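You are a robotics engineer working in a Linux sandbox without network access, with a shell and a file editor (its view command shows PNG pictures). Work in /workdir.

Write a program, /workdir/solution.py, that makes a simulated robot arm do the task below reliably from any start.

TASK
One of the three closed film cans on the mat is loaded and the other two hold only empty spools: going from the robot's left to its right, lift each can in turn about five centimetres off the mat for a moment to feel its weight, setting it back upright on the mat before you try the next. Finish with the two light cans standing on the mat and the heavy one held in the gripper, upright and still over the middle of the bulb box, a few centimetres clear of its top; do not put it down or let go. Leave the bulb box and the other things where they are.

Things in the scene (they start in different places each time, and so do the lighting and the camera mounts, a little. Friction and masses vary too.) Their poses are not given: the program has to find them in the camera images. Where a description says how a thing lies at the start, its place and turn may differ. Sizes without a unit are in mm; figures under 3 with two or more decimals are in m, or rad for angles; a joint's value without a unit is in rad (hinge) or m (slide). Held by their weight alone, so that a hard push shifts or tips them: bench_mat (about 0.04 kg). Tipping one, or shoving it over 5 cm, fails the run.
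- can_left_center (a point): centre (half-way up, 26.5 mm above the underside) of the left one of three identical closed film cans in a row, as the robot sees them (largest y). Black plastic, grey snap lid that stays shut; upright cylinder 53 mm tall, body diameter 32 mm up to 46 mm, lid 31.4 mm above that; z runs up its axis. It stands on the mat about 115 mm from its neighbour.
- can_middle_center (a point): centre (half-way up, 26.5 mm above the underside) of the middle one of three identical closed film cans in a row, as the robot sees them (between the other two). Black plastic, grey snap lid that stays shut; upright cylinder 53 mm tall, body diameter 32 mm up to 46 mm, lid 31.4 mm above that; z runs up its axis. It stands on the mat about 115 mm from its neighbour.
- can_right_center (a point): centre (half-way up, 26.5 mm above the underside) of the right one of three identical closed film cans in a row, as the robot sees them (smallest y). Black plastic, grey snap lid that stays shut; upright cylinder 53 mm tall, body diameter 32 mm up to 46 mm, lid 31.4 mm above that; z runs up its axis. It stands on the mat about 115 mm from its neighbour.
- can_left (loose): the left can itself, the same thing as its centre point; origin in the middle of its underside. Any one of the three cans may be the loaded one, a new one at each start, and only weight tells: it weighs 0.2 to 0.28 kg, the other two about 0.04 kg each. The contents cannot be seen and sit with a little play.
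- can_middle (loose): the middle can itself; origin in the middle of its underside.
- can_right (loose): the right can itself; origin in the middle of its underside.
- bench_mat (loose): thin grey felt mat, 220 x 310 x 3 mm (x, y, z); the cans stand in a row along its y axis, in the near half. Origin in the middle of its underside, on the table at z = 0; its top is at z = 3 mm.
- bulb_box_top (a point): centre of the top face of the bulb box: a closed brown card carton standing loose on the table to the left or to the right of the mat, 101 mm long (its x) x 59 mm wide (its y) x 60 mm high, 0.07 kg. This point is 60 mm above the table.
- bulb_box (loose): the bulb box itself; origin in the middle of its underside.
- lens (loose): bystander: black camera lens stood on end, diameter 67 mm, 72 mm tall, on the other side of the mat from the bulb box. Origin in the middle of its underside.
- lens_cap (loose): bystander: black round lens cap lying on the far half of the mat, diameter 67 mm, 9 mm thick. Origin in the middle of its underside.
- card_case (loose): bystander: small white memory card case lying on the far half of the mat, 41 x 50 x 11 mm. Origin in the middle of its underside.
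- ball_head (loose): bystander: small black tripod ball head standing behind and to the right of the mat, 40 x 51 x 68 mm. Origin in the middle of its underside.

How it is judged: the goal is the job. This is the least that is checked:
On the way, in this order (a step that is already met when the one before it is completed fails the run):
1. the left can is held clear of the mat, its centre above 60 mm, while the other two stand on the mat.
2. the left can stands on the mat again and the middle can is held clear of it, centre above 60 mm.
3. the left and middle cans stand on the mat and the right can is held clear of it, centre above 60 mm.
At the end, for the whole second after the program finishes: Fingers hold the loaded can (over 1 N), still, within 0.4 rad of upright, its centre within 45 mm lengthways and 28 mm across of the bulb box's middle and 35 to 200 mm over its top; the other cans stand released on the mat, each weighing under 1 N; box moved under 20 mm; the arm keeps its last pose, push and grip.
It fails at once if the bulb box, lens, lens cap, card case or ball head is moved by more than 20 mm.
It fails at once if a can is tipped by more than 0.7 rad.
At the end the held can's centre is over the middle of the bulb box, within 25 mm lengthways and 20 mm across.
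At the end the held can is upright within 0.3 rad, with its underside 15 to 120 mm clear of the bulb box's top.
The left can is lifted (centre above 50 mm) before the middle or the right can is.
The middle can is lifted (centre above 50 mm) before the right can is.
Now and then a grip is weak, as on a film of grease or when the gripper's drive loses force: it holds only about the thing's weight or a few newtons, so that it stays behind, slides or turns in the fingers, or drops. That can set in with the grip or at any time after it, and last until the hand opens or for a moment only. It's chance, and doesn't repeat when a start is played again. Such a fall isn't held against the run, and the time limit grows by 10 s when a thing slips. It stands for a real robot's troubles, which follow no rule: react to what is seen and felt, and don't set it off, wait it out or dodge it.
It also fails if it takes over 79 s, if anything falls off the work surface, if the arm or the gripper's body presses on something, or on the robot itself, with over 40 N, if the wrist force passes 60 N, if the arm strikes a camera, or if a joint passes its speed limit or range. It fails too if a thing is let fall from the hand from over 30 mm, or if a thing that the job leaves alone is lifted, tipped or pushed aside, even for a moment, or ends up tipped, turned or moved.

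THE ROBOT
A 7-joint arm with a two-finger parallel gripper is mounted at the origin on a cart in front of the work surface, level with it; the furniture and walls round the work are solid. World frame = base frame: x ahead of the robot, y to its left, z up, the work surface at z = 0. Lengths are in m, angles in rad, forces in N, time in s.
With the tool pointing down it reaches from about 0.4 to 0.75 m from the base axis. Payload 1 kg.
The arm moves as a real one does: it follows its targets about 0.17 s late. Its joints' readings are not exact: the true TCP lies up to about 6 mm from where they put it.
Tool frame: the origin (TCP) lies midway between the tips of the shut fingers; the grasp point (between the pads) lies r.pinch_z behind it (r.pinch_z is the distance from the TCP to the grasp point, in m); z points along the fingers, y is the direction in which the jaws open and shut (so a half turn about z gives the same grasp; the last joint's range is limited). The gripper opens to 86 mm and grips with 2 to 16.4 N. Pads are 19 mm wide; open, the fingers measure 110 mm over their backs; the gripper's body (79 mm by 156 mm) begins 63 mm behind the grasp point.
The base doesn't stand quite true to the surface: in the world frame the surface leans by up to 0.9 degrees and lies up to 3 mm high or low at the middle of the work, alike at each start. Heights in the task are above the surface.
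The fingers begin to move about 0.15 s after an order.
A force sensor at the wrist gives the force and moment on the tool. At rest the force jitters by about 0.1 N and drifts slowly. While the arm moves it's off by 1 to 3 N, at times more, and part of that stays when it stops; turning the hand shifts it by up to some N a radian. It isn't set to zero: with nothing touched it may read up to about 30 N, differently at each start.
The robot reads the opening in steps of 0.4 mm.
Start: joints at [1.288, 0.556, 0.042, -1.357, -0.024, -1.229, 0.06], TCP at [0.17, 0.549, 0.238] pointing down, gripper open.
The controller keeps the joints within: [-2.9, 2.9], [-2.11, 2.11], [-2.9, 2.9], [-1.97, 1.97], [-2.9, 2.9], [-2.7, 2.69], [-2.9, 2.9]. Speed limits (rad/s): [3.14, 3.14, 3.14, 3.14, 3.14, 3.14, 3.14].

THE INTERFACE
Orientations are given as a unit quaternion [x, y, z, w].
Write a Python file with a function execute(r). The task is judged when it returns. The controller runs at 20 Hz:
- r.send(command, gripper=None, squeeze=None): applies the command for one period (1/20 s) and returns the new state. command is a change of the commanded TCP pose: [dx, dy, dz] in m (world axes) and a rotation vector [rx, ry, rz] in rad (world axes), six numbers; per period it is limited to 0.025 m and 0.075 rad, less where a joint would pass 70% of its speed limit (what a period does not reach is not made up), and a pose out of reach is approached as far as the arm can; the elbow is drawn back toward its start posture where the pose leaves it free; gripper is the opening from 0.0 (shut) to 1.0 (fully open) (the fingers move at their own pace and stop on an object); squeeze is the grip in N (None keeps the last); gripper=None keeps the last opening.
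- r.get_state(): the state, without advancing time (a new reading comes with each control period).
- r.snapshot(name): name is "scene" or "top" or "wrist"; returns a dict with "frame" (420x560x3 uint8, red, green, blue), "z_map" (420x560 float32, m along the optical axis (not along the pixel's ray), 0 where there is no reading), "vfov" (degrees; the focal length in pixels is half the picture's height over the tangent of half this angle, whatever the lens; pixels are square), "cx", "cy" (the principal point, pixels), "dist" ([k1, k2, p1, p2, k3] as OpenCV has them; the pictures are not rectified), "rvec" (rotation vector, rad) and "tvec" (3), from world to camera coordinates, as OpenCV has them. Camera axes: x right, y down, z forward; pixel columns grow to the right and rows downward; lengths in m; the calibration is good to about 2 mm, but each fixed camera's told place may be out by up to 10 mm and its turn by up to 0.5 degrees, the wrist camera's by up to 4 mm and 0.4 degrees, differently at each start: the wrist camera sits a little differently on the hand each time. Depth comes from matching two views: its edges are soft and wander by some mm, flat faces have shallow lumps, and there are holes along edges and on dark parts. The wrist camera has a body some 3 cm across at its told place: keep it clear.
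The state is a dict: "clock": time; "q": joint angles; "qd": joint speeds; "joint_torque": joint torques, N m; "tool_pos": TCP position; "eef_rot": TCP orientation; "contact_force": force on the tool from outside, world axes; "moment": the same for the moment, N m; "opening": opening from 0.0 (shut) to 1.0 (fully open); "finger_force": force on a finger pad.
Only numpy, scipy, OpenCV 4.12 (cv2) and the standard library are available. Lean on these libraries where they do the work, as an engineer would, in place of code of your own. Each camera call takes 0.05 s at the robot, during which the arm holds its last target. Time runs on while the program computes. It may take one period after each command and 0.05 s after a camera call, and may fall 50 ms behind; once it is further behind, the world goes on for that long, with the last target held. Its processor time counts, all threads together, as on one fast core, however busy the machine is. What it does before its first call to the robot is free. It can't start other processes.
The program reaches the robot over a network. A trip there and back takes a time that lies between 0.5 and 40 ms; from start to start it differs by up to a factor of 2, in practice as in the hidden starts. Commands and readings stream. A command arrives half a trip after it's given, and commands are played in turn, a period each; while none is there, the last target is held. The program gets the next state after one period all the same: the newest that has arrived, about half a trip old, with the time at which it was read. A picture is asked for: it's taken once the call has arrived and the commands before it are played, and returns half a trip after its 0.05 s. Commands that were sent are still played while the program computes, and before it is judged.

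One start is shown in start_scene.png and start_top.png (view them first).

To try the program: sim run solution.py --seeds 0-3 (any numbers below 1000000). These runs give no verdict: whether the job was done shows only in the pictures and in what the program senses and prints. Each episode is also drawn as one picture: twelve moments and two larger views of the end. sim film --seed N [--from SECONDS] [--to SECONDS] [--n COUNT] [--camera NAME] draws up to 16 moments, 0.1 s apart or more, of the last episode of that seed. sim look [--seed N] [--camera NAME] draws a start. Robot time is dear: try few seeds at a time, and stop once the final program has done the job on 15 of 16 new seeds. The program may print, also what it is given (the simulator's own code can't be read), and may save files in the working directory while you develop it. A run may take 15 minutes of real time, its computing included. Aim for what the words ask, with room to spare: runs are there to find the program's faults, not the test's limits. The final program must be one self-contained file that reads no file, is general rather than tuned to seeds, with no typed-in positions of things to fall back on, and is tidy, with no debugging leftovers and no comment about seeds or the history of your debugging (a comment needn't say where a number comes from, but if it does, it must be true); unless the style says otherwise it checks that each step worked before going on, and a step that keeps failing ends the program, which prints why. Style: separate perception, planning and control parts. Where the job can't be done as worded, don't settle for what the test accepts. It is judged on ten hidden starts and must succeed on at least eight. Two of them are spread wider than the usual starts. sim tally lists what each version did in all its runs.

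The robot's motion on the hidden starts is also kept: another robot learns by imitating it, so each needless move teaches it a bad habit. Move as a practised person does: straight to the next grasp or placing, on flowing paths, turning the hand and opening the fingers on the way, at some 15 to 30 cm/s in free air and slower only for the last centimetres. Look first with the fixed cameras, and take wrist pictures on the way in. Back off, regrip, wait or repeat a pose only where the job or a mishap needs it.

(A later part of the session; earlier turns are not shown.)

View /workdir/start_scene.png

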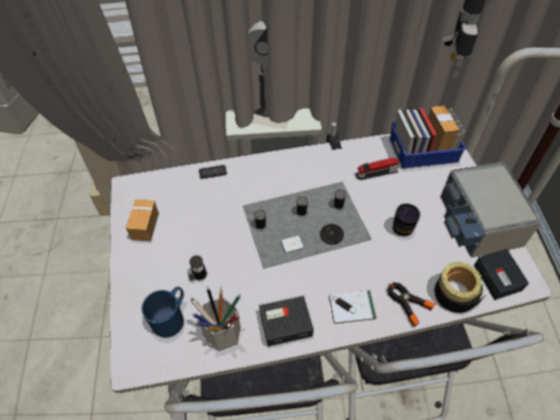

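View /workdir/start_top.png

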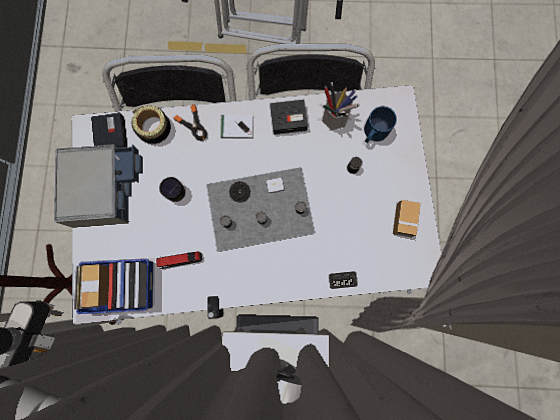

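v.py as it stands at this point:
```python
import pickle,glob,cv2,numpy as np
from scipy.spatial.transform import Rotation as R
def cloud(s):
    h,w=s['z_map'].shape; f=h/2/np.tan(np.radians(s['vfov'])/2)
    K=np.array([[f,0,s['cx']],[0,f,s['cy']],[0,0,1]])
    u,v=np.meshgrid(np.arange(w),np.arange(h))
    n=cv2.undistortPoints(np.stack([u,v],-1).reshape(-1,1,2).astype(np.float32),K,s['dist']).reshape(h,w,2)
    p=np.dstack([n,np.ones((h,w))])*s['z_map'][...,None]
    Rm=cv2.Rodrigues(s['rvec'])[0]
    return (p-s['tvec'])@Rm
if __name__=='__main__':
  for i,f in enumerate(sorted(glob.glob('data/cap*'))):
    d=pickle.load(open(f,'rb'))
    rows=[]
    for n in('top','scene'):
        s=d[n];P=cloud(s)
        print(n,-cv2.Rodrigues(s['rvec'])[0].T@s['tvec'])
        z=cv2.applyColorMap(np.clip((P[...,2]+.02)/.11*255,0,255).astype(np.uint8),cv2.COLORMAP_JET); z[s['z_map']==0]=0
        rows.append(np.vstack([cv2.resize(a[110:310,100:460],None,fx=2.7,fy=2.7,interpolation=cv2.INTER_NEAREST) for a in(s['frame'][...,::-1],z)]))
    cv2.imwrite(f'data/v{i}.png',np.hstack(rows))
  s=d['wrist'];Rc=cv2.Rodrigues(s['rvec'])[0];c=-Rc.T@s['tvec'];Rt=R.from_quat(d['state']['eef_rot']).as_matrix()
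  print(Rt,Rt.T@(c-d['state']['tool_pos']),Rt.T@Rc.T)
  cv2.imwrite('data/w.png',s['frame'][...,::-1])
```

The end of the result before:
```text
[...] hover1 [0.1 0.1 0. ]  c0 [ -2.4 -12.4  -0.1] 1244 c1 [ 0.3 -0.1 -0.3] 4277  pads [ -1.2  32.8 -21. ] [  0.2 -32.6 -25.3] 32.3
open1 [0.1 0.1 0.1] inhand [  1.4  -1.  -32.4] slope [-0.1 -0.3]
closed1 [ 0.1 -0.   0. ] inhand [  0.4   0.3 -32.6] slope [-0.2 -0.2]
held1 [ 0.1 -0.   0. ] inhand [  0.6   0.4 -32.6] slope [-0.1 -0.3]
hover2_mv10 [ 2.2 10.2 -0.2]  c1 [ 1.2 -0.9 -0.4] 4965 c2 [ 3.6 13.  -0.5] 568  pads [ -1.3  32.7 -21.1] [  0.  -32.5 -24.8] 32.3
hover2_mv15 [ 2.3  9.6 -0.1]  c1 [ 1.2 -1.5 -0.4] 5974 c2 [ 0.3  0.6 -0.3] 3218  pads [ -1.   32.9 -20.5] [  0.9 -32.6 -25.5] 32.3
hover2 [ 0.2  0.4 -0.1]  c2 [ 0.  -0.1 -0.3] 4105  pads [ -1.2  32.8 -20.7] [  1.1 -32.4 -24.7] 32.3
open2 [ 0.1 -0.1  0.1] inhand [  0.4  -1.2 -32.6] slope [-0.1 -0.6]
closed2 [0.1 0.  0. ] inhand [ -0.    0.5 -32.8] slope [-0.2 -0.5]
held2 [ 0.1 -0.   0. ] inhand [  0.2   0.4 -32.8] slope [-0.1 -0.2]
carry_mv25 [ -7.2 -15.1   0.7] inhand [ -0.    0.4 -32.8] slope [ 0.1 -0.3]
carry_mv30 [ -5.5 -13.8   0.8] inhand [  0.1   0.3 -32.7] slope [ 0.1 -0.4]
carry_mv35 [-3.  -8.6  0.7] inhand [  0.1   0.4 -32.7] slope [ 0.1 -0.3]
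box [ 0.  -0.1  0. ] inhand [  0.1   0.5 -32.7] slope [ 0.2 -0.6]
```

```bash
cd /workdir; cat > k.py <<'E'
from v import *
from scipy.optimize import least_squares
L=[l for f in glob.glob('data/ex_*') for l in pickle.load(open(f,'rb'))['log']]
p=np.array([l['tool_pos'] for l in L]);q=np.array([l['q'] for l in L]);r=np.hypot(p[:,0],p[:,1])
f=lambda a:r**2+(p[:,2]+a[0])**2-(a[1]+a[2]*np.cos(q[:,3]))
s=least_squares(f,[0,.3,.3]);a=s.x;print(a,np.abs(s.fun).max(),r.min(),q.min(0).round(2),q.max(0).round(2))
for z in(.02,.07,.12,.2):print(z,[np.sqrt(a[1]+a[2]*np.cos(x)-(z+a[0])**2).round(3) for x in(1.97,0.2)])
E
python3 k.py
```

```text
[0.04045301 0.33113577 0.34557117] 0.012946972799841083 0.4284544993296881 [-0.21  0.39 -0.26 -1.96 -0.1  -1.26 -1.59] [ 1.29  0.92  0.12 -0.97  0.23 -0.51  0.06]
0.02 [np.float64(0.44), np.float64(0.816)]
0.07 [np.float64(0.43), np.float64(0.811)]
0.12 [np.float64(0.414), np.float64(0.803)]
0.2 [np.float64(0.373), np.float64(0.782)]
```

```bash
cd /workdir; cat > k.py <<'E'
from v import *
from scipy.optimize import least_squares
np.set_printoptions(precision=4,suppress=True,linewidth=200)
L=[l for f in glob.glob('data/ex_*') for l in pickle.load(open(f,'rb'))['log']]
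for l in L[::4]:
    if l['q'][3]<-1.9: print(l['tag'],np.hypot(*l['tool_pos'][:2]).round(3),l['tool_pos'],(l['tool_pos']-l['cmd'])*1e3,l['q'])
L=L[::5]
p=np.array([l['tool_pos'] for l in L]);q=np.array([l['q'] for l in L]);Rt=R.from_quat([l['eef_rot'] for l in L])
best=[]
import itertools
for sg in itertools.product((1,-1),repeat=6):
    sg=(1,)+sg;Rs=[];Rc=R.identity(len(q))
    for i,ax in enumerate('zyzyzyz'):
        Rc=Rc*R.from_euler(ax,(sg[i]*q[:,i])[:,None]);Rs.append(Rc)
    E=Rc.inv()*Rt;best.append(((E*E.mean().inv()).magnitude().max(),sg,Rs,E.mean().as_rotvec()))
best.sort(key=lambda b:b[0]);e,sg,Rs,rv=best[0];print(e,sg,rv)
A=np.concatenate([np.tile(np.eye(3),(len(q),1,1))]+[x.as_matrix() for x in Rs],2).reshape(-1,24)
x=np.linalg.lstsq(A,p.ravel(),rcond=1e-6)[0];print(x.reshape(8,3),abs(A@x-p.ravel()).max())
E
python3 k.py
```

```text
hover2 0.451 [ 0.4354 -0.1176  0.0893] [13.5095 19.8245 -0.1877] [-0.1316  0.5585 -0.108  -1.9011  0.0887 -0.684  -1.2354]
hover2 0.444 [ 0.4217 -0.1404  0.09  ] [ 7.8226 10.5519  0.0699] [-0.1814  0.5502 -0.1181 -1.9172  0.0982 -0.6768 -1.3011]
hover2 0.442 [ 0.4155 -0.1505  0.0903] [2.0369 1.1544 0.3053] [-0.2024  0.5478 -0.1238 -1.9226  0.1018 -0.6747 -1.3279]
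hover2 0.442 [ 0.4149 -0.1515  0.0903] [1.3791 0.1732 0.276 ] [-0.2051  0.5474 -0.124  -1.9233  0.1028 -0.6743 -1.3331]
down2 0.442 [ 0.4149 -0.1519  0.0902] [2.1911 0.3422 6.5087] [-0.2055  0.5474 -0.1246 -1.9239  0.1036 -0.6726 -1.3346]
down2 0.443 [ 0.4153 -0.1537  0.0833] [ 5.3809  0.3174 21.1246] [-0.2054  0.5605 -0.1309 -1.9304  0.1163 -0.6463 -1.3491]
down2 0.439 [ 0.4105 -0.1565  0.0592] [ 3.7041 -0.3067 21.7161] [-0.2041  0.6116 -0.1471 -1.9428  0.1518 -0.5932 -1.3876]
down2 0.437 [ 0.4073 -0.1571  0.0354] [ 2.4488  0.3339 12.9999] [-0.1962  0.665  -0.1651 -1.9507  0.1993 -0.5402 -1.4371]
base2 0.435 [ 0.4058 -0.1577  0.0235] [ 1.0219 -0.1204  1.9483] [-0.1922  0.6922 -0.1742 -1.9535  0.2266 -0.5134 -1.4655]
base2 0.436 [ 0.4062 -0.1578  0.0223] [ 1.443  -0.2914  0.7569] [-0.1911  0.6951 -0.176  -1.9538  0.2316 -0.5086 -1.4709]
base2 0.436 [ 0.406  -0.1578  0.0221] [ 1.2897 -0.2786  0.5176] [-0.1911  0.6956 -0.1761 -1.954   0.2322 -0.508  -1.4715]
base2 0.435 [ 0.4059 -0.1578  0.0219] [ 1.1608 -0.2599  0.3545] [-0.1911  0.6959 -0.1762 -1.9541  0.2322 -0.508  -1.4715]
close2 0.435 [ 0.4059 -0.1578  0.0219] [ 1.114  -0.2361  0.2864] [-0.1911  0.6961 -0.1761 -1.9541  0.2322 -0.508  -1.4715]
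close2 0.435 [ 0.4058 -0.1578  0.0219] [ 1.073  -0.2421  0.2861] [-0.1911  0.6961 -0.1762 -1.9542  0.2322 -0.508  -1.4715]
close2 0.435 [ 0.4056 -0.1576  0.0219] [ 0.8635 -0.0681  0.3009] [-0.191   0.696  -0.1762 -1.9542  0.2322 -0.5088 -1.4715]
close2 0.435 [ 0.4057 -0.1577  0.0218] [ 0.9887 -0.1475  0.2574] [-0.1911  0.6961 -0.1761 -1.9543  0.2323 -0.5082 -1.4716]
close2 0.435 [ 0.4057 -0.1577  0.0218] [ 0.984  -0.1402  0.258 ] [-0.1911  0.6961 -0.1761 -1.9543  0.2323 -0.5082 -1.4716]
lift2 0.435 [ 0.4057 -0.1577  0.0218] [ 0.9942 -0.1459 -7.5464] [-0.191   0.6961 -0.1762 -1.9543  0.2324 -0.5082 -1.4716]
lift2 0.428 [ 0.3993 -0.1554  0.0294] [ -5.4738   2.1097 -23.3755] [-0.1849  0.6804 -0.1852 -1.9557  0.2292 -0.5397 -1.4668]
lift2 0.434 [ 0.4042 -0.1573  0.0548] [ -0.503    0.2674 -15.7555] [-0.172   0.6324 -0.2017 -1.9388  0.214  -0.5912 -1.4542]
hold2 0.435 [ 0.4057 -0.1577  0.0695] [ 0.9568 -0.1313 -2.0443] [-0.1645  0.6054 -0.211  -1.9282  0.2051 -0.625  -1.4464]
hold2 0.435 [ 0.4053 -0.1576  0.0712] [ 0.5524 -0.0691 -0.3808] [-0.1636  0.6028 -0.2122 -1.9264  0.2032 -0.6315 -1.4448]
hold2 0.435 [ 0.4055 -0.1578  0.0716] [ 0.7964 -0.2271  0.0155] [-0.1635  0.6023 -0.2124 -1.9257  0.2029 -0.6323 -1.4445]
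hold2 0.435 [ 0.4057 -0.1578  0.0718] [ 0.9568 -0.2759  0.1844] [-0.1635  0.602  -0.2125 -1.9255  0.2028 -0.6324 -1.4445]
hold2 0.435 [ 0.4058 -0.1578  0.0718] [ 1.0246 -0.2918  0.2547] [-0.1634  0.6018 -0.2125 -1.9254  0.2028 -0.6323 -1.4445]
hold2 0.435 [ 0.4058 -0.1578  0.0718] [ 1.0212 -0.2814  0.2664] [-0.1634  0.6018 -0.2125 -1.9254  0.2027 -0.6324 -1.4445]
hold2 0.435 [ 0.4058 -0.1578  0.0719] [ 1.0348 -0.2997  0.2739] [-0.1634  0.6018 -0.2125 -1.9254  0.2027 -0.6323 -1.4444]
carry 0.435 [ 0.4058 -0.1578  0.0719] [ 1.0537 -0.2868 -1.0945] [-0.1634  0.6018 -0.2125 -1.9254  0.2028 -0.6324 -1.4444]
carry 0.434 [ 0.4047 -0.1575  0.0774] [ -0.0008   0.0152 -20.5627] [-0.1605  0.5919 -0.2164 -1.9215  0.1987 -0.6496 -1.4406]
1.1753923725896841e-15 (1, 1, 1, -1, 1, -1, 1) [-0.     -0.      3.1416]
[[ 0.     -0.      0.1411]
 [ 0.      0.0471  0.1411]
 [-0.      0.0471  0.2266]
 [ 0.     -0.0363  0.2266]
 [ 0.     -0.0363  0.1759]
 [-0.     -0.023   0.1759]
 [ 0.     -0.023   0.1546]
 [ 0.      0.      0.1546]] 8.881784197001252e-16
```

```bash
cd /workdir; cat > solution.py <<'E'
"""Weigh three film cans from left to right and hold the loaded one over the bulb box.

The file has four parts: perception (pictures to positions), planning (positions to timed
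paths), control (paths to commands, force and grip readings) and the task that ties them up.
Units are m, rad, N and s.
"""
import functools
import itertools
from dataclasses import dataclass

import cv2
import numpy as np
from scipy.spatial.transform import Rotation

UP = np.array([0.0, 0.0, 1.0])
PERIOD = 0.05

# Sizes of the things and of the gripper
CAN_HEIGHT = 0.053
LID_DIAMETER = 0.0314
CAN_SPACING = 0.115
MAT_THICKNESS = 0.003
BOX_SIDES = np.array([0.059, 0.101])
BOX_HEIGHT = 0.060
JAW_SPAN = 0.086

# How the job is done
GRIP_DEPTH = 0.034       # fingertips below the lid; the pads then lie just above the can's middle
OPEN_WIDTH = 0.065
SQUEEZE = 16.0
WEIGH_LIFT = 0.050
BOX_CLEARANCE = 0.038    # from the can's underside to the top of the box
HEAVY_MIN = 1.3          # between the weights of a light can (0.4 N) and the loaded one (2 N or more)
HEAVY_MARGIN = 0.7       # least lead of the heaviest can over the next
TRIES = 4


class TaskError(Exception):
    """A step keeps failing; the message says why."""


class Slip(Exception):
    """The can is not, or no longer, held properly."""


def flat_distance(a, b):
    return float(np.hypot(a[0] - b[0], a[1] - b[1]))


# ---------------------------------------------------------------------------------------------
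# Perception
# ---------------------------------------------------------------------------------------------

@functools.lru_cache(maxsize=None)
def pixel_rays(shape, vfov, cx, cy, dist, stride):
    """Undistorted rays (x, y, 1) of every stride-th pixel."""
    focal = shape[0] / 2 / np.tan(np.radians(vfov) / 2)
    matrix = np.array([[focal, 0, cx], [0, focal, cy], [0, 0, 1]])
    grid = np.dstack(np.meshgrid(np.arange(0, shape[1], stride), np.arange(0, shape[0], stride)))
    rays = cv2.undistortPoints(grid.reshape(-1, 1, 2).astype(np.float32), matrix, np.array(dist))
    return np.dstack([rays.reshape(grid.shape), np.ones(grid.shape[:2], np.float32)])


def camera_points(shot, stride):
    """The picture's points in camera axes, which of them have a reading, and their HSV colours."""
    depth = shot["z_map"][::stride, ::stride]
    rays = pixel_rays(shot["z_map"].shape, shot["vfov"], shot["cx"], shot["cy"],
                      tuple(shot["dist"]), stride)
    hsv = cv2.cvtColor(np.ascontiguousarray(shot["frame"][::stride, ::stride]), cv2.COLOR_RGB2HSV)
    return rays * depth[..., None], depth > 0, hsv


def camera_pose(shot):
    """Rotation matrix (camera to world) and position of the camera."""
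    rotation = Rotation.from_rotvec(shot["rvec"]).as_matrix().T
    return rotation, -rotation @ shot["tvec"]


def blobs(mask, min_pixels, bridge=3):
    """Masks of the connected parts of a mask; gaps narrower than `bridge` pixels do not split them."""
    closed = cv2.morphologyEx(mask.astype(np.uint8), cv2.MORPH_CLOSE, np.ones((bridge, bridge)))
    count, labels, stats, _ = cv2.connectedComponentsWithStats(closed)
    parts = ((labels == i) & mask for i in range(1, count) if stats[i, cv2.CC_STAT_AREA] >= min_pixels)
    return [part for part in parts if part.sum() >= min_pixels]


def outline(points):
    """Centre and (short, long) sides of the smallest rectangle round points seen from above."""
    centre, sides, _ = cv2.minAreaRect((points[:, :2] * 1000).astype(np.float32))
    return np.array(centre) / 1000, np.sort(sides) / 1000


def is_brown(hsv):
    return (hsv[..., 0] >= 6) & (hsv[..., 0] <= 25) & (hsv[..., 1] > 70)


class TableView:
    """One picture from a fixed camera, as heights above the table within the arm's reach."""

    def __init__(self, shot):
        points, valid, self.hsv = camera_points(shot, 1)
        rotation, position = camera_pose(shot)
        self.points = points @ rotation.T.astype(np.float32) + position.astype(np.float32)
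        x, y, z = self.points.transpose(2, 0, 1)
        radius = np.hypot(x, y)
        self.zone = valid & (x > 0.25) & (radius > 0.3) & (radius < 0.88)
        self.plane = self._fit_table(self.points[self.zone & (np.abs(z) < 0.04)][::7])
        self.height = z - (self.plane[0] * x + self.plane[1] * y + self.plane[2])

    @staticmethod
    def _fit_table(points):
        if len(points) < 200:
            raise TaskError("the fixed camera does not see the table")
        design = np.c_[points[:, :2], np.ones(len(points))]
        plane = np.array([0.0, 0.0, np.median(points[:, 2])])
        for band in (0.015, 0.008, 0.005, 0.005):
            near = np.abs(design @ plane - points[:, 2]) < band
            plane = np.linalg.lstsq(design[near], points[near, 2], rcond=None)[0]
        return plane

    def _above_table(self, xy, height):
        return np.array([xy[0], xy[1], self.plane @ [xy[0], xy[1], 1.0] + height])

    def can_sized_things(self):
        """(lid centre, misfit) of every small upright thing; the misfit is low for a can on the mat."""
        ground = self.zone & (np.abs(self.height) < 0.012)
        ground_xy, ground_value = self.points[ground][::3, :2], self.hsv[ground][::3, 2]
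        table_value = np.percentile(ground_value, 70)
        things = []
        for blob in blobs(self.zone & (self.height > 0.028), 12):
            heights = self.height[blob]
            top = np.percentile(heights, 85)
            if not 0.036 < top < 0.072:
                continue
            cap = self.points[blob][heights > top - 0.012]
            if outline(cap)[1][1] > 0.058:
                continue
            xy = cap[:, :2].mean(axis=0)
            around = ground_value[np.linalg.norm(ground_xy - xy, axis=1) < 0.05]
            on_mat = len(around) > 0 and np.percentile(around, 60) < 0.85 * table_value
            misfit = ((top - CAN_HEIGHT) / 0.006) ** 2 + (0 if on_mat else 8)
            things.append((self._above_table(xy, MAT_THICKNESS + CAN_HEIGHT), misfit))
        return things

    def find_cans(self):
        """Lid centres, left to right, of the three things that best form the row of cans, or None."""
        things = sorted(self.can_sized_things(), key=lambda thing: -thing[0][1])
        best, best_misfit = None, 35.0
        for row in itertools.combinations(things, 3):
            (left, middle, right), misfits = zip(*row)
            gaps = np.array([flat_distance(left, middle), flat_distance(middle, right)])
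            bend = flat_distance(middle, (left + right) / 2)
            misfit = sum(misfits) + np.sum(((gaps - CAN_SPACING) / 0.014) ** 2) + (bend / 0.02) ** 2
            if misfit < best_misfit:
                best, best_misfit = [left, middle, right], misfit
        return best

    def find_box(self):
        """Centre of the top of the bulb box, or None."""
        mask = self.zone & is_brown(self.hsv) & (np.abs(self.height - BOX_HEIGHT) < 0.016)
        best, best_misfit = None, 0.022
        for blob in blobs(mask, 150, bridge=7):
            centre, sides = outline(self.points[blob])
            misfit = np.abs(sides - BOX_SIDES).max()
            if misfit < best_misfit:
                best, best_misfit = self._above_table(centre, BOX_HEIGHT), misfit
        return best


@dataclass
class Hold:
    """How a can sits between the fingers, in tool axes."""
    lid: np.ndarray      # centre of the lid
    axis: np.ndarray     # unit vector from the lid to the underside

    @property
    def underside(self):
        return self.lid + CAN_HEIGHT * self.axis

    @property
    def slide(self):
        return self.lid[2] + GRIP_DEPTH

    @property
    def tilt(self):
        return float(np.arccos(min(self.axis[2], 1.0)))


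class WristMount:
    """Where the wrist camera sits on the hand, taken from a picture at rest with open fingers."""

    def __init__(self, shot, state):
        rotation, position = camera_pose(shot)
        tool = Rotation.from_quat(state["eef_rot"]).as_matrix()
        self.rotation = tool.T @ rotation
        self.told_position = tool.T @ (position - state["tool_pos"])
        self.position = self.told_position.copy()
        # The two orange pads lie evenly about the tool's axis, which shows the sideways error.
        view = WristView(shot, self)
        x, y, z = view.in_tool.transpose(2, 0, 1)
        pads = view.valid & (view.hsv[..., 1] > 130) & (np.abs(x) < 0.02) & (np.abs(z + 0.015) < 0.025)
        half_span = state["opening"] * JAW_SPAN / 2
        sides = [y[pads & (np.abs(y - side * half_span) < 0.008)] for side in (1, -1)]
        if min(map(len, sides)) >= 15:
            self.position[1] -= np.mean([np.median(side) for side in sides])


class WristView:
    """One picture from the wrist camera, as points in tool axes and in the world."""

    def __init__(self, shot, mount):
        points, self.valid, self.hsv = camera_points(shot, 2)
        rotation, position = camera_pose(shot)
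        self.tool_rotation = rotation @ mount.rotation.T
        self.tool_position = position - self.tool_rotation @ mount.told_position
        self.in_tool = points @ mount.rotation.T + mount.position
        self.points = self.to_world(self.in_tool)

    def to_world(self, in_tool):
        return in_tool @ self.tool_rotation.T + self.tool_position

    def _level_tops(self, near, reach, band):
        """Points of each level top face beyond the fingertips, round about a given point."""
        offset = self.points - near
        mask = (self.valid & (self.in_tool[..., 2] > 0.006) & (np.abs(offset[..., 2]) < band)
                & (np.hypot(offset[..., 0], offset[..., 1]) < reach))
        for blob in blobs(mask, 60):
            points = self.points[blob]
            yield points[np.abs(points[:, 2] - np.percentile(points[:, 2], 70)) < 0.003]

    def find_lid(self, near, reach, band):
        """Centre of the wholly visible lid of a standing can that is nearest to a point, or None."""
        lids = [face.mean(axis=0) for face in self._level_tops(near, reach + LID_DIAMETER / 2, band)
                if np.abs(outline(face)[1] - LID_DIAMETER).max() < 0.0055]
        return min(lids, key=lambda lid: flat_distance(lid, near), default=None)

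    def find_box(self, near):
        """Centre of the top of the box if its outline is in view, or None."""
        for face in self._level_tops(near, 0.09, 0.012):
            centre, sides = outline(face)
            if np.abs(sides - BOX_SIDES).max() < 0.008:
                return np.append(centre, np.median(face[:, 2]))
        return None

    def find_hold(self):
        """The pose of the can between the fingers, from the plane of its lid, or None."""
        x, y, z = self.in_tool.transpose(2, 0, 1)
        points = self.in_tool[self.valid & (np.abs(x) < 0.035) & (np.abs(y) < 0.014)
                              & (z > -0.055) & (z < 0.008)]
        if len(points) < 300:
            return None
        a, b, c = points[np.random.default_rng(0).integers(len(points), size=(3, 80))]
        normals = np.cross(b - a, c - a)
        normals /= np.linalg.norm(normals, axis=1, keepdims=True) + 1e-12
        fits = np.abs(points @ normals.T - np.sum(a * normals, axis=1)) < 0.001
        fits[:, np.abs(normals[:, 2]) < 0.72] = False      # steeper planes belong to the can's side
        face = points[fits[:, np.argmax(fits.sum(axis=0))]]
        if len(face) < 300:
            return None
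        centre = face.mean(axis=0)
        normal = np.linalg.svd(face - centre, full_matrices=False)[2][2]
        return Hold(centre, normal * np.sign(normal[2]))


# ---------------------------------------------------------------------------------------------
# Planning
# ---------------------------------------------------------------------------------------------

TOP_SPEED = 0.28
ACCELERATION = 0.8
HOP_HEIGHT = 0.035       # fingertips over the lids between cans
NEAR_REACH = 0.435       # nearer to the base, the elbow is at its limit with the hand upright
WRIST_TO_TIP = 0.31
WRIST_TWIST = 2.4        # most that the hand is turned away from the arm's own heading


def hand_rotation(lids, box):
    """Hand pointing down with its jaws across the row, as far as the last joint allows."""
    row = lids[0] - lids[-1]
    least_heading = min(np.arctan2(place[1], place[0]) for place in [*lids, box])
    yaw = min(np.arctan2(row[1], row[0]), least_heading + WRIST_TWIST)
    return Rotation.from_euler("xz", [np.pi, yaw])


def lean(position):
    """The slight inward lean of the hand that lets it reach a place close to the base."""
    radius = np.hypot(position[0], position[1])
    angle = np.clip((NEAR_REACH - radius) / WRIST_TO_TIP, 0.0, 0.2)
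    return Rotation.from_rotvec(angle * np.array([-position[1], position[0], 0.0]) / radius)


def pose_for_can(hold, underside, rotation):
    """Hand pose that has the held can upright, with its underside at a given point."""
    if hold.tilt > 0.1:
        rotation = Rotation.align_vectors([-UP], [rotation.apply(hold.axis)])[0] * rotation
    return underside - (lean(underside) * rotation).apply(hold.underside), rotation


def arch(start, goal, top, rise, fall):
    """Points of a path that goes `rise` straight up, curves over at height `top` and ends by going
    `fall` straight down."""
    top = max(top, start[2], goal[2])
    span = flat_distance(start, goal)
    if span < 0.004:
        return np.linspace(start, goal, 100)
    heading = np.append((goal - start)[:2], 0.0) / span
    u = np.linspace(0, 1, 60)[:, None]

    def half(end, straight, inward):
        corner = np.array([end[0], end[1], top])
        bend = max(top - end[2] - straight, 0.0)
        first, last = corner - bend * UP, corner + inward * min(1.5 * bend, span / 2)
        return np.vstack([end, (1 - u) ** 2 * first + 2 * u * (1 - u) * corner + u ** 2 * last])

    return np.vstack([half(start, rise, heading), half(goal, fall, -heading)[::-1]])


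def smoothstep(u):
    u = np.clip(u, 0.0, 1.0)
    return u * u * (3 - 2 * u)


class Move:
    """A path timed from rest to rest, which can be steered while it is played."""

    def __init__(self, points, start_rotation, goal_rotation):
        self.points, self.times = self._time(points)
        self.start_rotation = start_rotation
        self.turn = (goal_rotation * start_rotation.inv()).as_rotvec()
        least_duration = np.linalg.norm(self.turn) / 0.6
        self.times *= max(1.0, least_duration / self.times[-1])
        self.shifts = []
        self.clock = 0.0

    @staticmethod
    def _time(points):
        """Evenly spaced points and their times: slower in bends and over the last centimetres."""
        along = np.r_[0.0, np.cumsum(np.linalg.norm(np.diff(points, axis=0), axis=1) + 1e-9)]
        s, ds = np.linspace(0, along[-1], max(int(along[-1] / 0.002), 5), retstep=True)
        points = np.column_stack([np.interp(s, along, axis) for axis in points.T])
        bending = np.linalg.norm(np.gradient(np.gradient(points, ds, axis=0), ds, axis=0), axis=1)
        limit = np.minimum.reduce([np.full(len(s), TOP_SPEED), np.sqrt(1.0 / (bending + 1e-6)),
                                   0.04 + 3.5 * (s[-1] - s)])
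        limit[[0, -1]] = 0.0
        speed = np.sqrt(np.min(limit ** 2 + 2 * ACCELERATION * np.abs(s[:, None] - s), axis=1))
        return points, np.r_[0.0, np.cumsum(2 * ds / (speed[1:] + speed[:-1]))]

    @property
    def time_left(self):
        return max([self.times[-1]] + [start + length for _, start, length in self.shifts]) - self.clock

    @property
    def goal(self):
        return self.points[-1] + sum(shift for shift, _, _ in self.shifts)

    def steer(self, goal, within):
        """Blend over to a new goal within the given time."""
        self.shifts.append((goal - self.goal, self.clock, within))

    def advance(self, seconds):
        """The pose after some more time on the path."""
        self.clock += seconds
        position = np.array([np.interp(self.clock, self.times, axis) for axis in self.points.T])
        for shift, start, length in self.shifts:
            position += shift * smoothstep((self.clock - start) / length)
        turned = smoothstep(self.clock / (0.75 * self.times[-1]))
        return position, Rotation.from_rotvec(turned * self.turn) * self.start_rotation


# ---------------------------------------------------------------------------------------------
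# Control
# ---------------------------------------------------------------------------------------------

class Arm:
    """Plays moves on the robot and keeps track of the commanded pose, the grip and the force."""

    def __init__(self, robot):
        self.robot = robot
        self.state = robot.get_state()
        self.target = np.array(self.state["tool_pos"])
        self.rotation = Rotation.from_quat(self.state["eef_rot"])    # commanded, before the lean
        self.jaw_target = OPEN_WIDTH
        self.forces = []
        self.catch_up = 0.0

    @property
    def position(self):
        return np.array(self.state["tool_pos"])

    @property
    def width(self):
        return self.state["opening"] * JAW_SPAN

    @property
    def grip_is_firm(self):
        return self.state["finger_force"] > 0.6 * SQUEEZE

    @property
    def grip_is_empty(self):
        return self.width < LID_DIAMETER - 0.003

    def vertical_force(self, periods):
        """Median of the latest readings of the upward force on the hand."""
        return float(np.median(self.forces[-periods:]))

    def step(self, position=None, rotation=None):
        """Command a pose (by default the last one) for one period."""
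        position = self.target if position is None else position
        rotation = self.rotation if rotation is None else rotation
        shift = position - self.target
        shift = shift * min(1.0, 0.024 / (np.linalg.norm(shift) + 1e-12))
        turn = lean(self.target + shift) * rotation * (lean(self.target) * self.rotation).inv()
        self.state = self.robot.send(np.r_[shift, turn.as_rotvec()],
                                     gripper=self.jaw_target / JAW_SPAN, squeeze=SQUEEZE)
        self.target, self.rotation = self.target + shift, rotation
        self.forces.append(self.state["contact_force"][2])

    def move_along(self, points, rotation=None):
        self.catch_up = 0.0
        return Move(points, self.rotation, self.rotation if rotation is None else rotation)

    def advance(self, move):
        self.step(*move.advance(PERIOD + self.catch_up))
        self.catch_up = 0.0

    def glance(self, move):
        """A wrist picture on the way. It holds the arm for a period, which the steps round it make up."""
        self.step(*move.advance(1.5 * PERIOD))
        self.catch_up = 0.5 * PERIOD
        return self.robot.snapshot("wrist")

    def play(self, move):
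        while move.time_left > 0:
            self.advance(move)

    def wait_until(self, condition, seconds):
        """Hold the pose until the condition is met, and tell whether it was met in time."""
        for _ in range(round(seconds / PERIOD)):
            if condition():
                return True
            self.step()
        return condition()

    def halt(self):
        """Stop where the arm is, which is short of its target."""
        here = self.position
        for _ in range(2):
            self.step(here)

    def arrive(self, tolerance):
        """Wait for the arm to come up to its target, making up what the controller cut off."""
        goal = self.target
        for _ in range(2):
            if self.wait_until(lambda: np.linalg.norm(self.position - goal) < tolerance, 0.6):
                return
            self.target = self.position
            self.play(self.move_along(np.array([self.target, goal])))
        raise TaskError(f"the arm cannot reach {np.round(goal, 3)}")

    def close(self):
        """Shut the fingers. Returns the vertical force just before they touch."""
        self.jaw_target = 0.0
        self.wait_until(lambda: self.width < LID_DIAMETER + 0.014, 1.0)
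        unloaded = float(np.median(self.forces[-6:-1]))
        self.wait_until(lambda: self.grip_is_empty
                        or (self.grip_is_firm and self.width < LID_DIAMETER + 0.003), 0.5)
        return unloaded

    def open(self):
        self.jaw_target = OPEN_WIDTH
        if not self.wait_until(lambda: self.width > LID_DIAMETER + 0.012, 1.5):
            raise TaskError("the fingers do not open")


# ---------------------------------------------------------------------------------------------
# Task
# ---------------------------------------------------------------------------------------------

@dataclass
class Can:
    name: str
    surveyed: np.ndarray          # centre of the lid as the fixed camera saw it
    lid: np.ndarray = None        # centre of the lid as the wrist camera last saw it standing
    home: np.ndarray = None       # its place on the mat (centre of the underside)
    weight: float = 0.0


class Job:
    def __init__(self, robot):
        self.robot = robot
        self.arm = Arm(robot)
        self.mount = WristMount(robot.snapshot("wrist"), self.arm.state)
        lids, self.surveyed_box = self.survey()
        self.cans = [Can(name, lid) for name, lid in zip(("left", "middle", "right"), lids)]
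        self.rotation = hand_rotation(lids, self.surveyed_box)
        self.survey_errors = []       # wrist camera's less fixed camera's position, for each can seen
        self.hold = None              # how the can in the fingers was last seen
        self.unloaded_force = 0.0

    def run(self):
        heavy = self.find_heavy_can()
        self.keep_trying(heavy, "hold it over the box", self.present)
        print(f"Holding the {heavy.name} can over the bulb box.")

    # -- Looking

    def survey(self):
        for camera in ("top", "scene") * 3:
            view = TableView(self.robot.snapshot(camera))
            lids, box = view.find_cans(), view.find_box()
            if lids is not None and box is not None:
                return lids, box
        raise TaskError("the fixed cameras do not show the " + ("cans" if lids is None else "bulb box"))

    def corrected(self, surveyed):
        """A position from the fixed camera, rid of the error that the wrist camera has shown."""
        return surveyed + np.mean(self.survey_errors, axis=0) if self.survey_errors else surveyed

    def look(self, move=None):
        shot = self.robot.snapshot("wrist") if move is None else self.arm.glance(move)
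        return WristView(shot, self.mount)

    def expected_lid(self, can):
        return self.corrected(can.surveyed) if can.lid is None else can.lid

    def spot(self, can, view):
        """Update a standing can's position from a wrist picture, and tell whether it was in it."""
        lid = view.find_lid(self.expected_lid(can), 0.045, 0.015 if self.survey_errors else 0.028)
        if lid is None:
            return False
        can.lid = lid
        if can.home is None:
            can.home = lid - CAN_HEIGHT * UP
            self.survey_errors.append(lid - can.surveyed)
        return True

    def check_not_dropped(self):
        if self.arm.grip_is_empty:
            raise Slip("it left the fingers")

    def check_hold(self, view, max_slide):
        hold = view.find_hold()
        if hold is None:
            raise Slip("its lid is not seen between the fingers")
        self.hold = hold
        if hold.slide > max_slide or hold.tilt > 0.2:
            raise Slip(f"it slid {hold.slide * 1000:.0f} mm and turned {hold.tilt:.2f} rad")

    # -- Picking up and setting down

    def reach(self, can):
        """Bring the open fingers round a can, aiming by a wrist picture taken on the way in."""
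        arm = self.arm
        for _ in range(TRIES):
            lid = self.expected_lid(can)
            goal = lid - GRIP_DEPTH * UP
            if flat_distance(arm.target, goal) < 0.008 and arm.target[2] < lid[2]:
                arm.play(arm.move_along(np.array([arm.target, goal]), self.rotation))
                return
            top = max(arm.target[2], lid[2] + HOP_HEIGHT)
            path = arch(arm.target, goal, top, max(lid[2] - arm.target[2], 0.0), GRIP_DEPTH)
            move = arm.move_along(path, self.rotation)
            sight = max(0.012, 0.2 * (top - lid[2]))
            while flat_distance(arm.target, goal) > sight:
                arm.advance(move)
            seen = self.spot(can, self.look(move))
            while not seen and arm.target[2] > lid[2] + 0.025:
                seen = self.spot(can, self.look(move))
            if seen:
                move.steer(can.lid - GRIP_DEPTH * UP, 0.3 + 15 * np.linalg.norm(can.lid - lid))
                arm.play(move)
                return
            self.search(can)
        raise TaskError(f"the {can.name} can is not found on the way in")

    def pick(self, can):
        arm = self.arm
        self.reach(can)
        arm.arrive(0.008)
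        self.unloaded_force = arm.close()
        self.hold = Hold(-GRIP_DEPTH * UP, UP)
        self.check_not_dropped()
        if not arm.grip_is_firm:
            raise Slip("the grip is weak")

    def set_down(self, can, place):
        """Stand the held can on a place, let go, and see that it stands."""
        arm = self.arm
        goal, rotation = pose_for_can(self.hold, place - 0.001 * UP, self.rotation)
        move = arm.move_along(arch(arm.target, goal, arm.target[2], 0.0, 0.02), rotation)
        while move.time_left > 0:
            self.check_not_dropped()
            if min(arm.forces[-2:]) > self.unloaded_force + 6.0:
                arm.halt()
                break
            arm.advance(move)
        arm.wait_until(lambda: arm.position[2] < arm.target[2] + 0.003, 0.3)
        self.hold = None
        arm.open()
        for _ in range(TRIES):
            view = self.look()
            standing = view.find_hold()
            if standing is not None and view.tool_rotation[2] @ standing.axis < -np.cos(0.1):
                can.lid = view.to_world(standing.lid)
                return
            arm.step()
        can.lid = place + CAN_HEIGHT * UP
        self.search(can)

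    # -- Mishaps

    def search(self, can):
        """Find a can that is not where it was expected, looking from higher up each time."""
        arm = self.arm
        near = self.expected_lid(can)
        levels = {near[2], self.corrected(can.surveyed)[2]}
        others = [self.expected_lid(other) for other in self.cans if other is not can]
        for height in (0.03, 0.10, 0.18):
            if arm.target[2] < near[2] + height - 0.015:
                arm.play(arm.move_along(np.array([arm.target, [*arm.target[:2], near[2] + height]])))
            view = self.look()
            for level in levels:
                lid = view.find_lid(np.append(near[:2], level), 0.05 + height, 0.012)
                if lid is not None and all(flat_distance(lid, other) > 0.03 for other in others):
                    can.lid = lid
                    return
        raise TaskError(f"the {can.name} can is not found standing upright")

    def recover(self, can):
        """After a slip: get the can standing with the fingers open, and know where it is."""
        arm = self.arm
        box = self.corrected(self.surveyed_box)
        if not arm.grip_is_empty:
            try:
                self.set_down(can, min(can.home, box, key=lambda place: flat_distance(place, arm.target)))
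                return
            except Slip as slip:
                print(f"The {can.name} can slipped on the way down: {slip}.")
        dropped_at = arm.position
        arm.jaw_target = OPEN_WIDTH
        arm.halt()
        self.hold = None
        arm.wait_until(lambda: arm.width > OPEN_WIDTH - 0.005, 1.0)
        support = box if flat_distance(box, dropped_at) < BOX_SIDES[1] / 2 else can.home
        can.lid = np.append(dropped_at[:2], support[2] + CAN_HEIGHT)
        self.search(can)

    def keep_trying(self, can, what, action):
        for _ in range(TRIES):
            try:
                action(can)
                return
            except Slip as slip:
                print(f"The {can.name} can slipped: {slip}.")
                self.recover(can)
        raise TaskError(f"the {can.name} can slips at every try to {what}")

    # -- The steps of the job

    def weigh(self, can):
        """Pick a can up, hold it still above the mat and read its weight."""
        arm = self.arm
        self.pick(can)
        move = arm.move_along(np.array([arm.target, arm.target + WEIGH_LIFT * UP]))
        while move.time_left > 0:
            arm.advance(move)
            self.check_not_dropped()
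        arm.wait_until(lambda: arm.grip_is_empty, 0.6)
        self.check_not_dropped()
        can.weight = self.unloaded_force - arm.vertical_force(8)
        self.check_hold(self.look(), max_slide=0.012)
        print(f"The {can.name} can weighs {can.weight:.2f} N.")

    def put_back(self, can):
        """Return a can to its place on the mat. One that slips out has to be found standing there."""
        if self.hold is None:
            if flat_distance(can.lid, can.home) < 0.02:
                return
            self.pick(can)
            self.arm.play(self.arm.move_along(np.array([self.arm.target, self.arm.target + 0.02 * UP])))
        self.set_down(can, can.home)

    def find_heavy_can(self):
        """Weigh the cans in turn. The last stays in the hand if it is the heavy one."""
        for _ in range(2):
            for can in self.cans:
                self.keep_trying(can, "weigh it", self.weigh)
                *_, second, heaviest = sorted(self.cans, key=lambda each: each.weight)
                decided = (can is self.cans[-1] and heaviest.weight > HEAVY_MIN
                           and heaviest.weight > second.weight + HEAVY_MARGIN)
                if not (decided and can is heaviest):
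                    self.keep_trying(can, "put it back", self.put_back)
            if decided:
                return heaviest
        raise TaskError("no can is clearly heavier than the other two")

    def present(self, can):
        """Carry a can to its place over the box and see that it hangs there still."""
        arm = self.arm
        if self.hold is None:
            self.pick(can)
        box = self.corrected(self.surveyed_box)
        goal, rotation = pose_for_can(self.hold, box + BOX_CLEARANCE * UP, self.rotation)
        move = arm.move_along(arch(arm.target, goal, goal[2], 0.015, 0.0), rotation)
        next_look, box_seen = 0.4, False
        while move.time_left > 0:
            self.check_not_dropped()
            if not arm.grip_is_firm:
                raise Slip("the grip went weak")
            if move.clock < next_look:
                arm.advance(move)
                continue
            view = self.look(move)
            next_look = move.clock + 0.35
            self.check_hold(view, max_slide=0.006)
            seen = None if box_seen else view.find_box(box)
            if seen is not None:
                box, box_seen = seen, True
                move.steer(pose_for_can(self.hold, box + BOX_CLEARANCE * UP, self.rotation)[0],
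                           max(move.time_left, 0.3))
        arm.arrive(0.004)
        self.confirm_final_hold(box)

    def confirm_final_hold(self, box):
        arm = self.arm
        for _ in range(TRIES):
            view = self.look()
            self.check_hold(view, max_slide=0.006)
            before = self.hold
            seen = view.find_box(box)
            box = box if seen is None else seen
            error = box + BOX_CLEARANCE * UP - view.to_world(self.hold.underside)
            if np.linalg.norm(error) > 0.009:
                arm.play(arm.move_along(np.array([arm.target, arm.target + error])))
                arm.arrive(0.004)
                continue
            if arm.wait_until(lambda: arm.grip_is_empty or not arm.grip_is_firm, 0.35):
                raise Slip("the grip went weak")
            self.check_hold(self.look(), max_slide=0.006)
            if abs(self.hold.slide - before.slide) < 0.0006:
                print(f"The can is {np.linalg.norm(error) * 1000:.0f} mm from its goal"
                      f" and tilted by {self.hold.tilt:.2f} rad.")
                return
        raise TaskError("the can does not come to rest over the middle of the box")


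def execute(r):
    try:
        Job(r).run()
    except TaskError as error:
        print(f"Stopped: {error}.")
E
cat > mkdev.py <<'E'
import sys
inject=sys.argv[1] if len(sys.argv)>1 else 'pass'
open('dev.py','w').write(open('solution.py').read()+'''
import pickle,sys,time
_execute=execute
class Rec:
    def __init__(s,r): s.r=r;s.log=[];s.pics=[];s.pinch_z=r.pinch_z;s.cmd=np.zeros(3);s.mem={}
    def get_state(s): return s.r.get_state()
    def tag(s):
        f=sys._getframe(2);n=[]
        while f and f.f_code.co_name!='run': n.append(f.f_code.co_name);f=f.f_back
        return '/'.join(x for x in n[::-1] if x not in('find_heavy_can','keep_trying','step'))
    def snapshot(s,n):
        im=s.r.snapshot(n);s.pics.append((s.tag(),n,im,s.r.get_state(),None));return im
    def send(s,c,gripper=None,squeeze=None):
        tag=s.tag();t=s.r.get_state()['clock'];m=s.mem
        '''+inject+'''
        st=s.r.send(c,gripper=gripper,squeeze=squeeze);s.cmd=s.cmd+c[:3];s.log.append(dict(st,tag=tag,cmd=s.cmd));return st
def execute(r):
    R=Rec(r)
    try: _execute(R)
    finally:
        name='%.0f'%(abs(R.pics[1][2]['tvec'][1])*1e5)
        print('log',name,'end',round(r.get_state()['clock'],1))
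        pickle.dump(dict(log=R.log,pics=R.pics),open('/workdir/data/run_%s.pkl'%name,'wb'))
''')
E
python3 mkdev.py
cat > off.py <<'E'
import pickle,glob,time,numpy as np,solution as S
np.set_printoptions(precision=4,suppress=True,linewidth=200)
for f in sorted(glob.glob('data/cap*')):
    d=pickle.load(open(f,'rb'))
    m=S.WristMount(d['wrist'],d['state']);print(m.position-m.told_position)
    for n in('top','top2','scene'):
        t=time.process_time();v=S.TableView(d[n]);c=v.find_cans();b=v.find_box();print(n,np.array(c)[:,:2].ravel(),b,[round(float(x[1]),1) for x in v.can_sized_things()],round(time.process_time()-t,3))
for f in sorted(glob.glob('data/ex_*')):
    d=pickle.load(open(f,'rb'));v=S.TableView(d['pics'][0][2]);c=v.find_cans();b=v.find_box();m=S.WristMount(d['pics'][2][2],d['pics'][2][3])
    for tag,n,im,s,_ in d['pics'][3:]:
        if n!='wrist' or tag[:4] in('open','clos'):continue
        t=time.process_time();w=S.WristView(im,m)
        if tag[:2] in('in','ho'): o=[None if (l:=w.find_lid(x,.045,.028)) is None else (l-x)*1e3 for x in c]
        else: h=w.find_hold();bb=w.find_box(b+[0,0,0]);o=(h.lid*1e3,round(h.tilt,3),None if bb is None else (bb-b)*1e3)
        print(tag,o,round(time.process_time()-t,3))
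E
OMP_NUM_THREADS=1 python3 off.py
```

```text
[0.     0.0007 0.    ]
top [ 0.5504  0.0385  0.4772 -0.055   0.4097 -0.1526] [0.4853 0.3211 0.069 ] [11.3, 0.2, 0.1, 0.1] 0.209
top2 [ 0.5519  0.0358  0.4775 -0.0556  0.4101 -0.1517] [0.4857 0.3188 0.0691] [10.9, 0.0, 0.3, 0.2] 0.143
scene [ 0.5379  0.0451  0.4601 -0.0493  0.3997 -0.1367] [0.467  0.3257 0.0541] [0.0, 0.1, 0.0, 12.4, 9.9] 0.2
[0.    0.004 0.   ]
top [ 0.5174  0.0899  0.492  -0.0261  0.4509 -0.122 ] [0.5868 0.3653 0.0581] [10.1, 0.4, 0.0, 0.0] 0.175
top2 [ 0.5165  0.0943  0.487  -0.025   0.4532 -0.12  ] [0.5864 0.365  0.0579] [11.8, 0.0, 0.0, 0.1] 0.134
scene [ 0.5283  0.0856  0.5005 -0.0404  0.4632 -0.1298] [0.5967 0.3532 0.0581] [0.0, 0.0, 0.0, 10.5] 0.139
[ 0. -0.  0.]
top [ 0.554   0.1873  0.5019  0.0783  0.4757 -0.0476] [0.6402 0.296  0.055 ] [11.3, 0.4, 0.3, 0.1] 0.139
top2 [ 0.5527  0.1846  0.5052  0.0808  0.4718 -0.05  ] [0.6392 0.2966 0.0549] [12.4, 0.1, 0.0, 0.2] 0.142
scene [ 0.5327  0.1966  0.4909  0.0866  0.4572 -0.044 ] [0.6204 0.3021 0.0643] [0.0, 0.0, 0.0, 11.7] 0.153
[0.    0.001 0.   ]
top [ 0.4764  0.068   0.5005 -0.0569  0.499  -0.1586] [0.5929 0.3032 0.0672] [14.0, 0.1, 0.9, 0.0] 0.152
top2 [ 0.4735  0.0668  0.5012 -0.0562  0.4977 -0.1628] [0.5926 0.3011 0.067 ] [8.1, 13.2, 0.7, 0.5, 0.0] 0.156
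scene [ 0.477   0.0705  0.5135 -0.0515  0.5098 -0.1508] [0.5995 0.3072 0.0622] [0.0, 0.1, 0.3, 12.9] 0.126
in_mv40 [array([ 3.3526, -8.8938,  5.406 ]), array([  5.851 , -12.7531,   5.7472]), None] 0.032
in_mv46 [array([  5.8345, -14.2571,   5.144 ]), array([  6.5241, -13.5046,   5.6768]), None] 0.041
hover0_mv10 [array([  5.8476, -14.3967,   4.9491]), array([  7.0317, -14.773 ,   5.4999]), None] 0.04
hover0_mv15 [array([  6.1655, -14.0464,   4.8012]), None, None] 0.041
hover0 [array([  6.0026, -14.1278,   4.793 ]), None, None] 0.042
held0 (array([ -0.7167,   0.0398, -32.0726]), 0.012, None) 0.023
hover1_mv10 [array([  3.5381, -14.1671,   4.67  ]), None, None] 0.041
hover1_mv15 [array([  3.4043, -15.0344,   4.6206]), array([  6.0943, -14.03  ,   5.4389]), None] 0.045
hover1 [None, array([  6.0764, -15.1548,   5.4875]), None] 0.047
held1 (array([ -0.9472,   0.0837, -32.4536]), 0.029, None) 0.02
hover2_mv10 [None, array([  3.3904, -15.238 ,   5.4525]), array([  9.4404, -13.1836,   6.0858])] 0.04
hover2_mv15 [None, array([  3.2198, -15.75  ,   5.3702]), array([  8.2546, -14.9024,   5.922 ])] 0.039
hover2 [None, array([  3.214 , -16.0569,   5.2749]), array([  8.4497, -15.4637,   5.9438])] 0.039
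held2 (array([ -1.7023,   0.0212, -32.2958]), 0.023, None) 0.017
carry_mv25 (array([ -1.0958,   0.8709, -32.3057]), 0.042, None) 0.021
carry_mv30 (array([ -0.1787,   0.0269, -32.2947]), 0.03, None) 0.025
carry_mv35 (array([ -1.284 ,   0.3522, -32.275 ]), 0.033, array([ 11.9225, -19.6816,   5.4976])) 0.028
box (array([ -1.1832,   0.0428, -32.4011]), 0.021, array([ 12.2565, -18.9252,   5.5082])) 0.027
in_mv40 [array([-7.8687, -9.2046, -9.1842]), array([-6.8991, -6.0455, -9.2324]), None] 0.034
in_mv46 [array([-7.7263, -9.6439, -9.4356]), array([-6.4797, -5.6279, -9.447 ]), None] 0.039
hover0_mv10 [array([-7.6289, -9.7572, -9.6997]), array([-5.9299, -5.8202, -9.5802]), None] 0.038
hover0_mv15 [array([-7.2442, -9.261 , -9.5721]), None, None] 0.04
hover0 [array([-7.956 , -9.2003, -9.6108]), None, None] 0.038
held0 (array([ -0.1415,  -0.0063, -33.2395]), 0.026, None) 0.023
hover1_mv10 [array([-7.181 , -9.7588, -9.439 ]), None, None] 0.048
hover1_mv15 [array([ -6.977 , -10.6611,  -9.3539]), array([-7.3631, -7.0788, -9.3329]), None] 0.042
hover1 [None, array([-7.6827, -7.0555, -9.2453]), None] 0.039
held1 (array([  0.0754,  -0.0385, -32.7472]), 0.044, None) 0.024
hover2_mv10 [None, array([-6.9468, -7.8718, -9.1523]), None] 0.042
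hover2_mv15 [None, array([-6.9617, -8.4719, -9.1356]), array([-7.9263, -5.476 , -8.7878])] 0.035
hover2 [None, None, array([-8.2278, -6.3954, -8.767 ])] 0.037
held2 (array([ -0.2153,   0.176 , -31.7303]), 0.017, None) 0.028
carry_mv25 (array([  0.2601,   0.4279, -31.7187]), 0.03, None) 0.019
carry_mv30 (array([  0.2544,  -0.086 , -31.7687]), 0.024, None) 0.028
carry_mv35 (array([  1.2015,  -0.0903, -31.627 ]), 0.045, array([ -6.8942, -10.9764,  -8.2917])) 0.026
box (array([ -1.5877,   0.6138, -31.4259]), 0.026, array([-6.7478, -9.4273, -8.147 ])) 0.029
in_mv40 [array([-4.023 , -3.958 ,  6.3293]), array([-2.9634, -1.8086,  6.398 ]), None] 0.038
in_mv46 [array([-4.537 , -5.0898,  6.6504]), array([-3.5953, -2.0183,  6.5539]), None] 0.049
hover0_mv10 [array([-3.9951, -4.879 ,  6.7002]), array([-2.9849, -1.4767,  6.7917]), None] 0.05
hover0_mv15 [array([-3.8921, -4.7363,  6.8066]), None, None] 0.052
hover0 [array([-4.0593, -4.4502,  6.839 ]), None, None] 0.053
held0 (array([ -0.0746,  -0.1632, -32.3864]), 0.021, None) 0.025
hover1_mv10 [array([-3.3023, -5.4058,  6.8341]), None, None] 0.052
hover1_mv15 [array([-3.283 , -5.9808,  6.8871]), array([-3.4315, -2.6507,  6.9959]), None] 0.054
hover1 [None, array([-3.2654, -3.1532,  7.0595]), None] 0.043
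held1 (array([  0.1858,  -0.0288, -32.5645]), 0.017, None) 0.018
hover2_mv10 [None, array([-2.4501, -3.9345,  7.0491]), None] 0.056
hover2_mv15 [None, array([-2.3801, -4.613 ,  6.968 ]), array([-5.7041, -5.3788,  7.2823])] 0.042
hover2 [None, None, array([-5.9362, -6.0033,  7.2434])] 0.041
held2 (array([  0.3413,  -0.0208, -32.9143]), 0.039, None) 0.018
carry_mv25 (array([  0.0872,  -0.0259, -32.8423]), 0.043, None) 0.022
carry_mv30 (array([ -0.1204,   0.0326, -32.7288]), 0.007, None) 0.029
carry_mv35 (array([  0.3151,  -0.5656, -32.6262]), 0.037, array([-6.8028, -7.5276,  8.5658])) 0.025
box (array([ -0.1584,   0.0935, -32.8212]), 0.021, array([-7.195 , -6.5314,  8.4913])) 0.028
```

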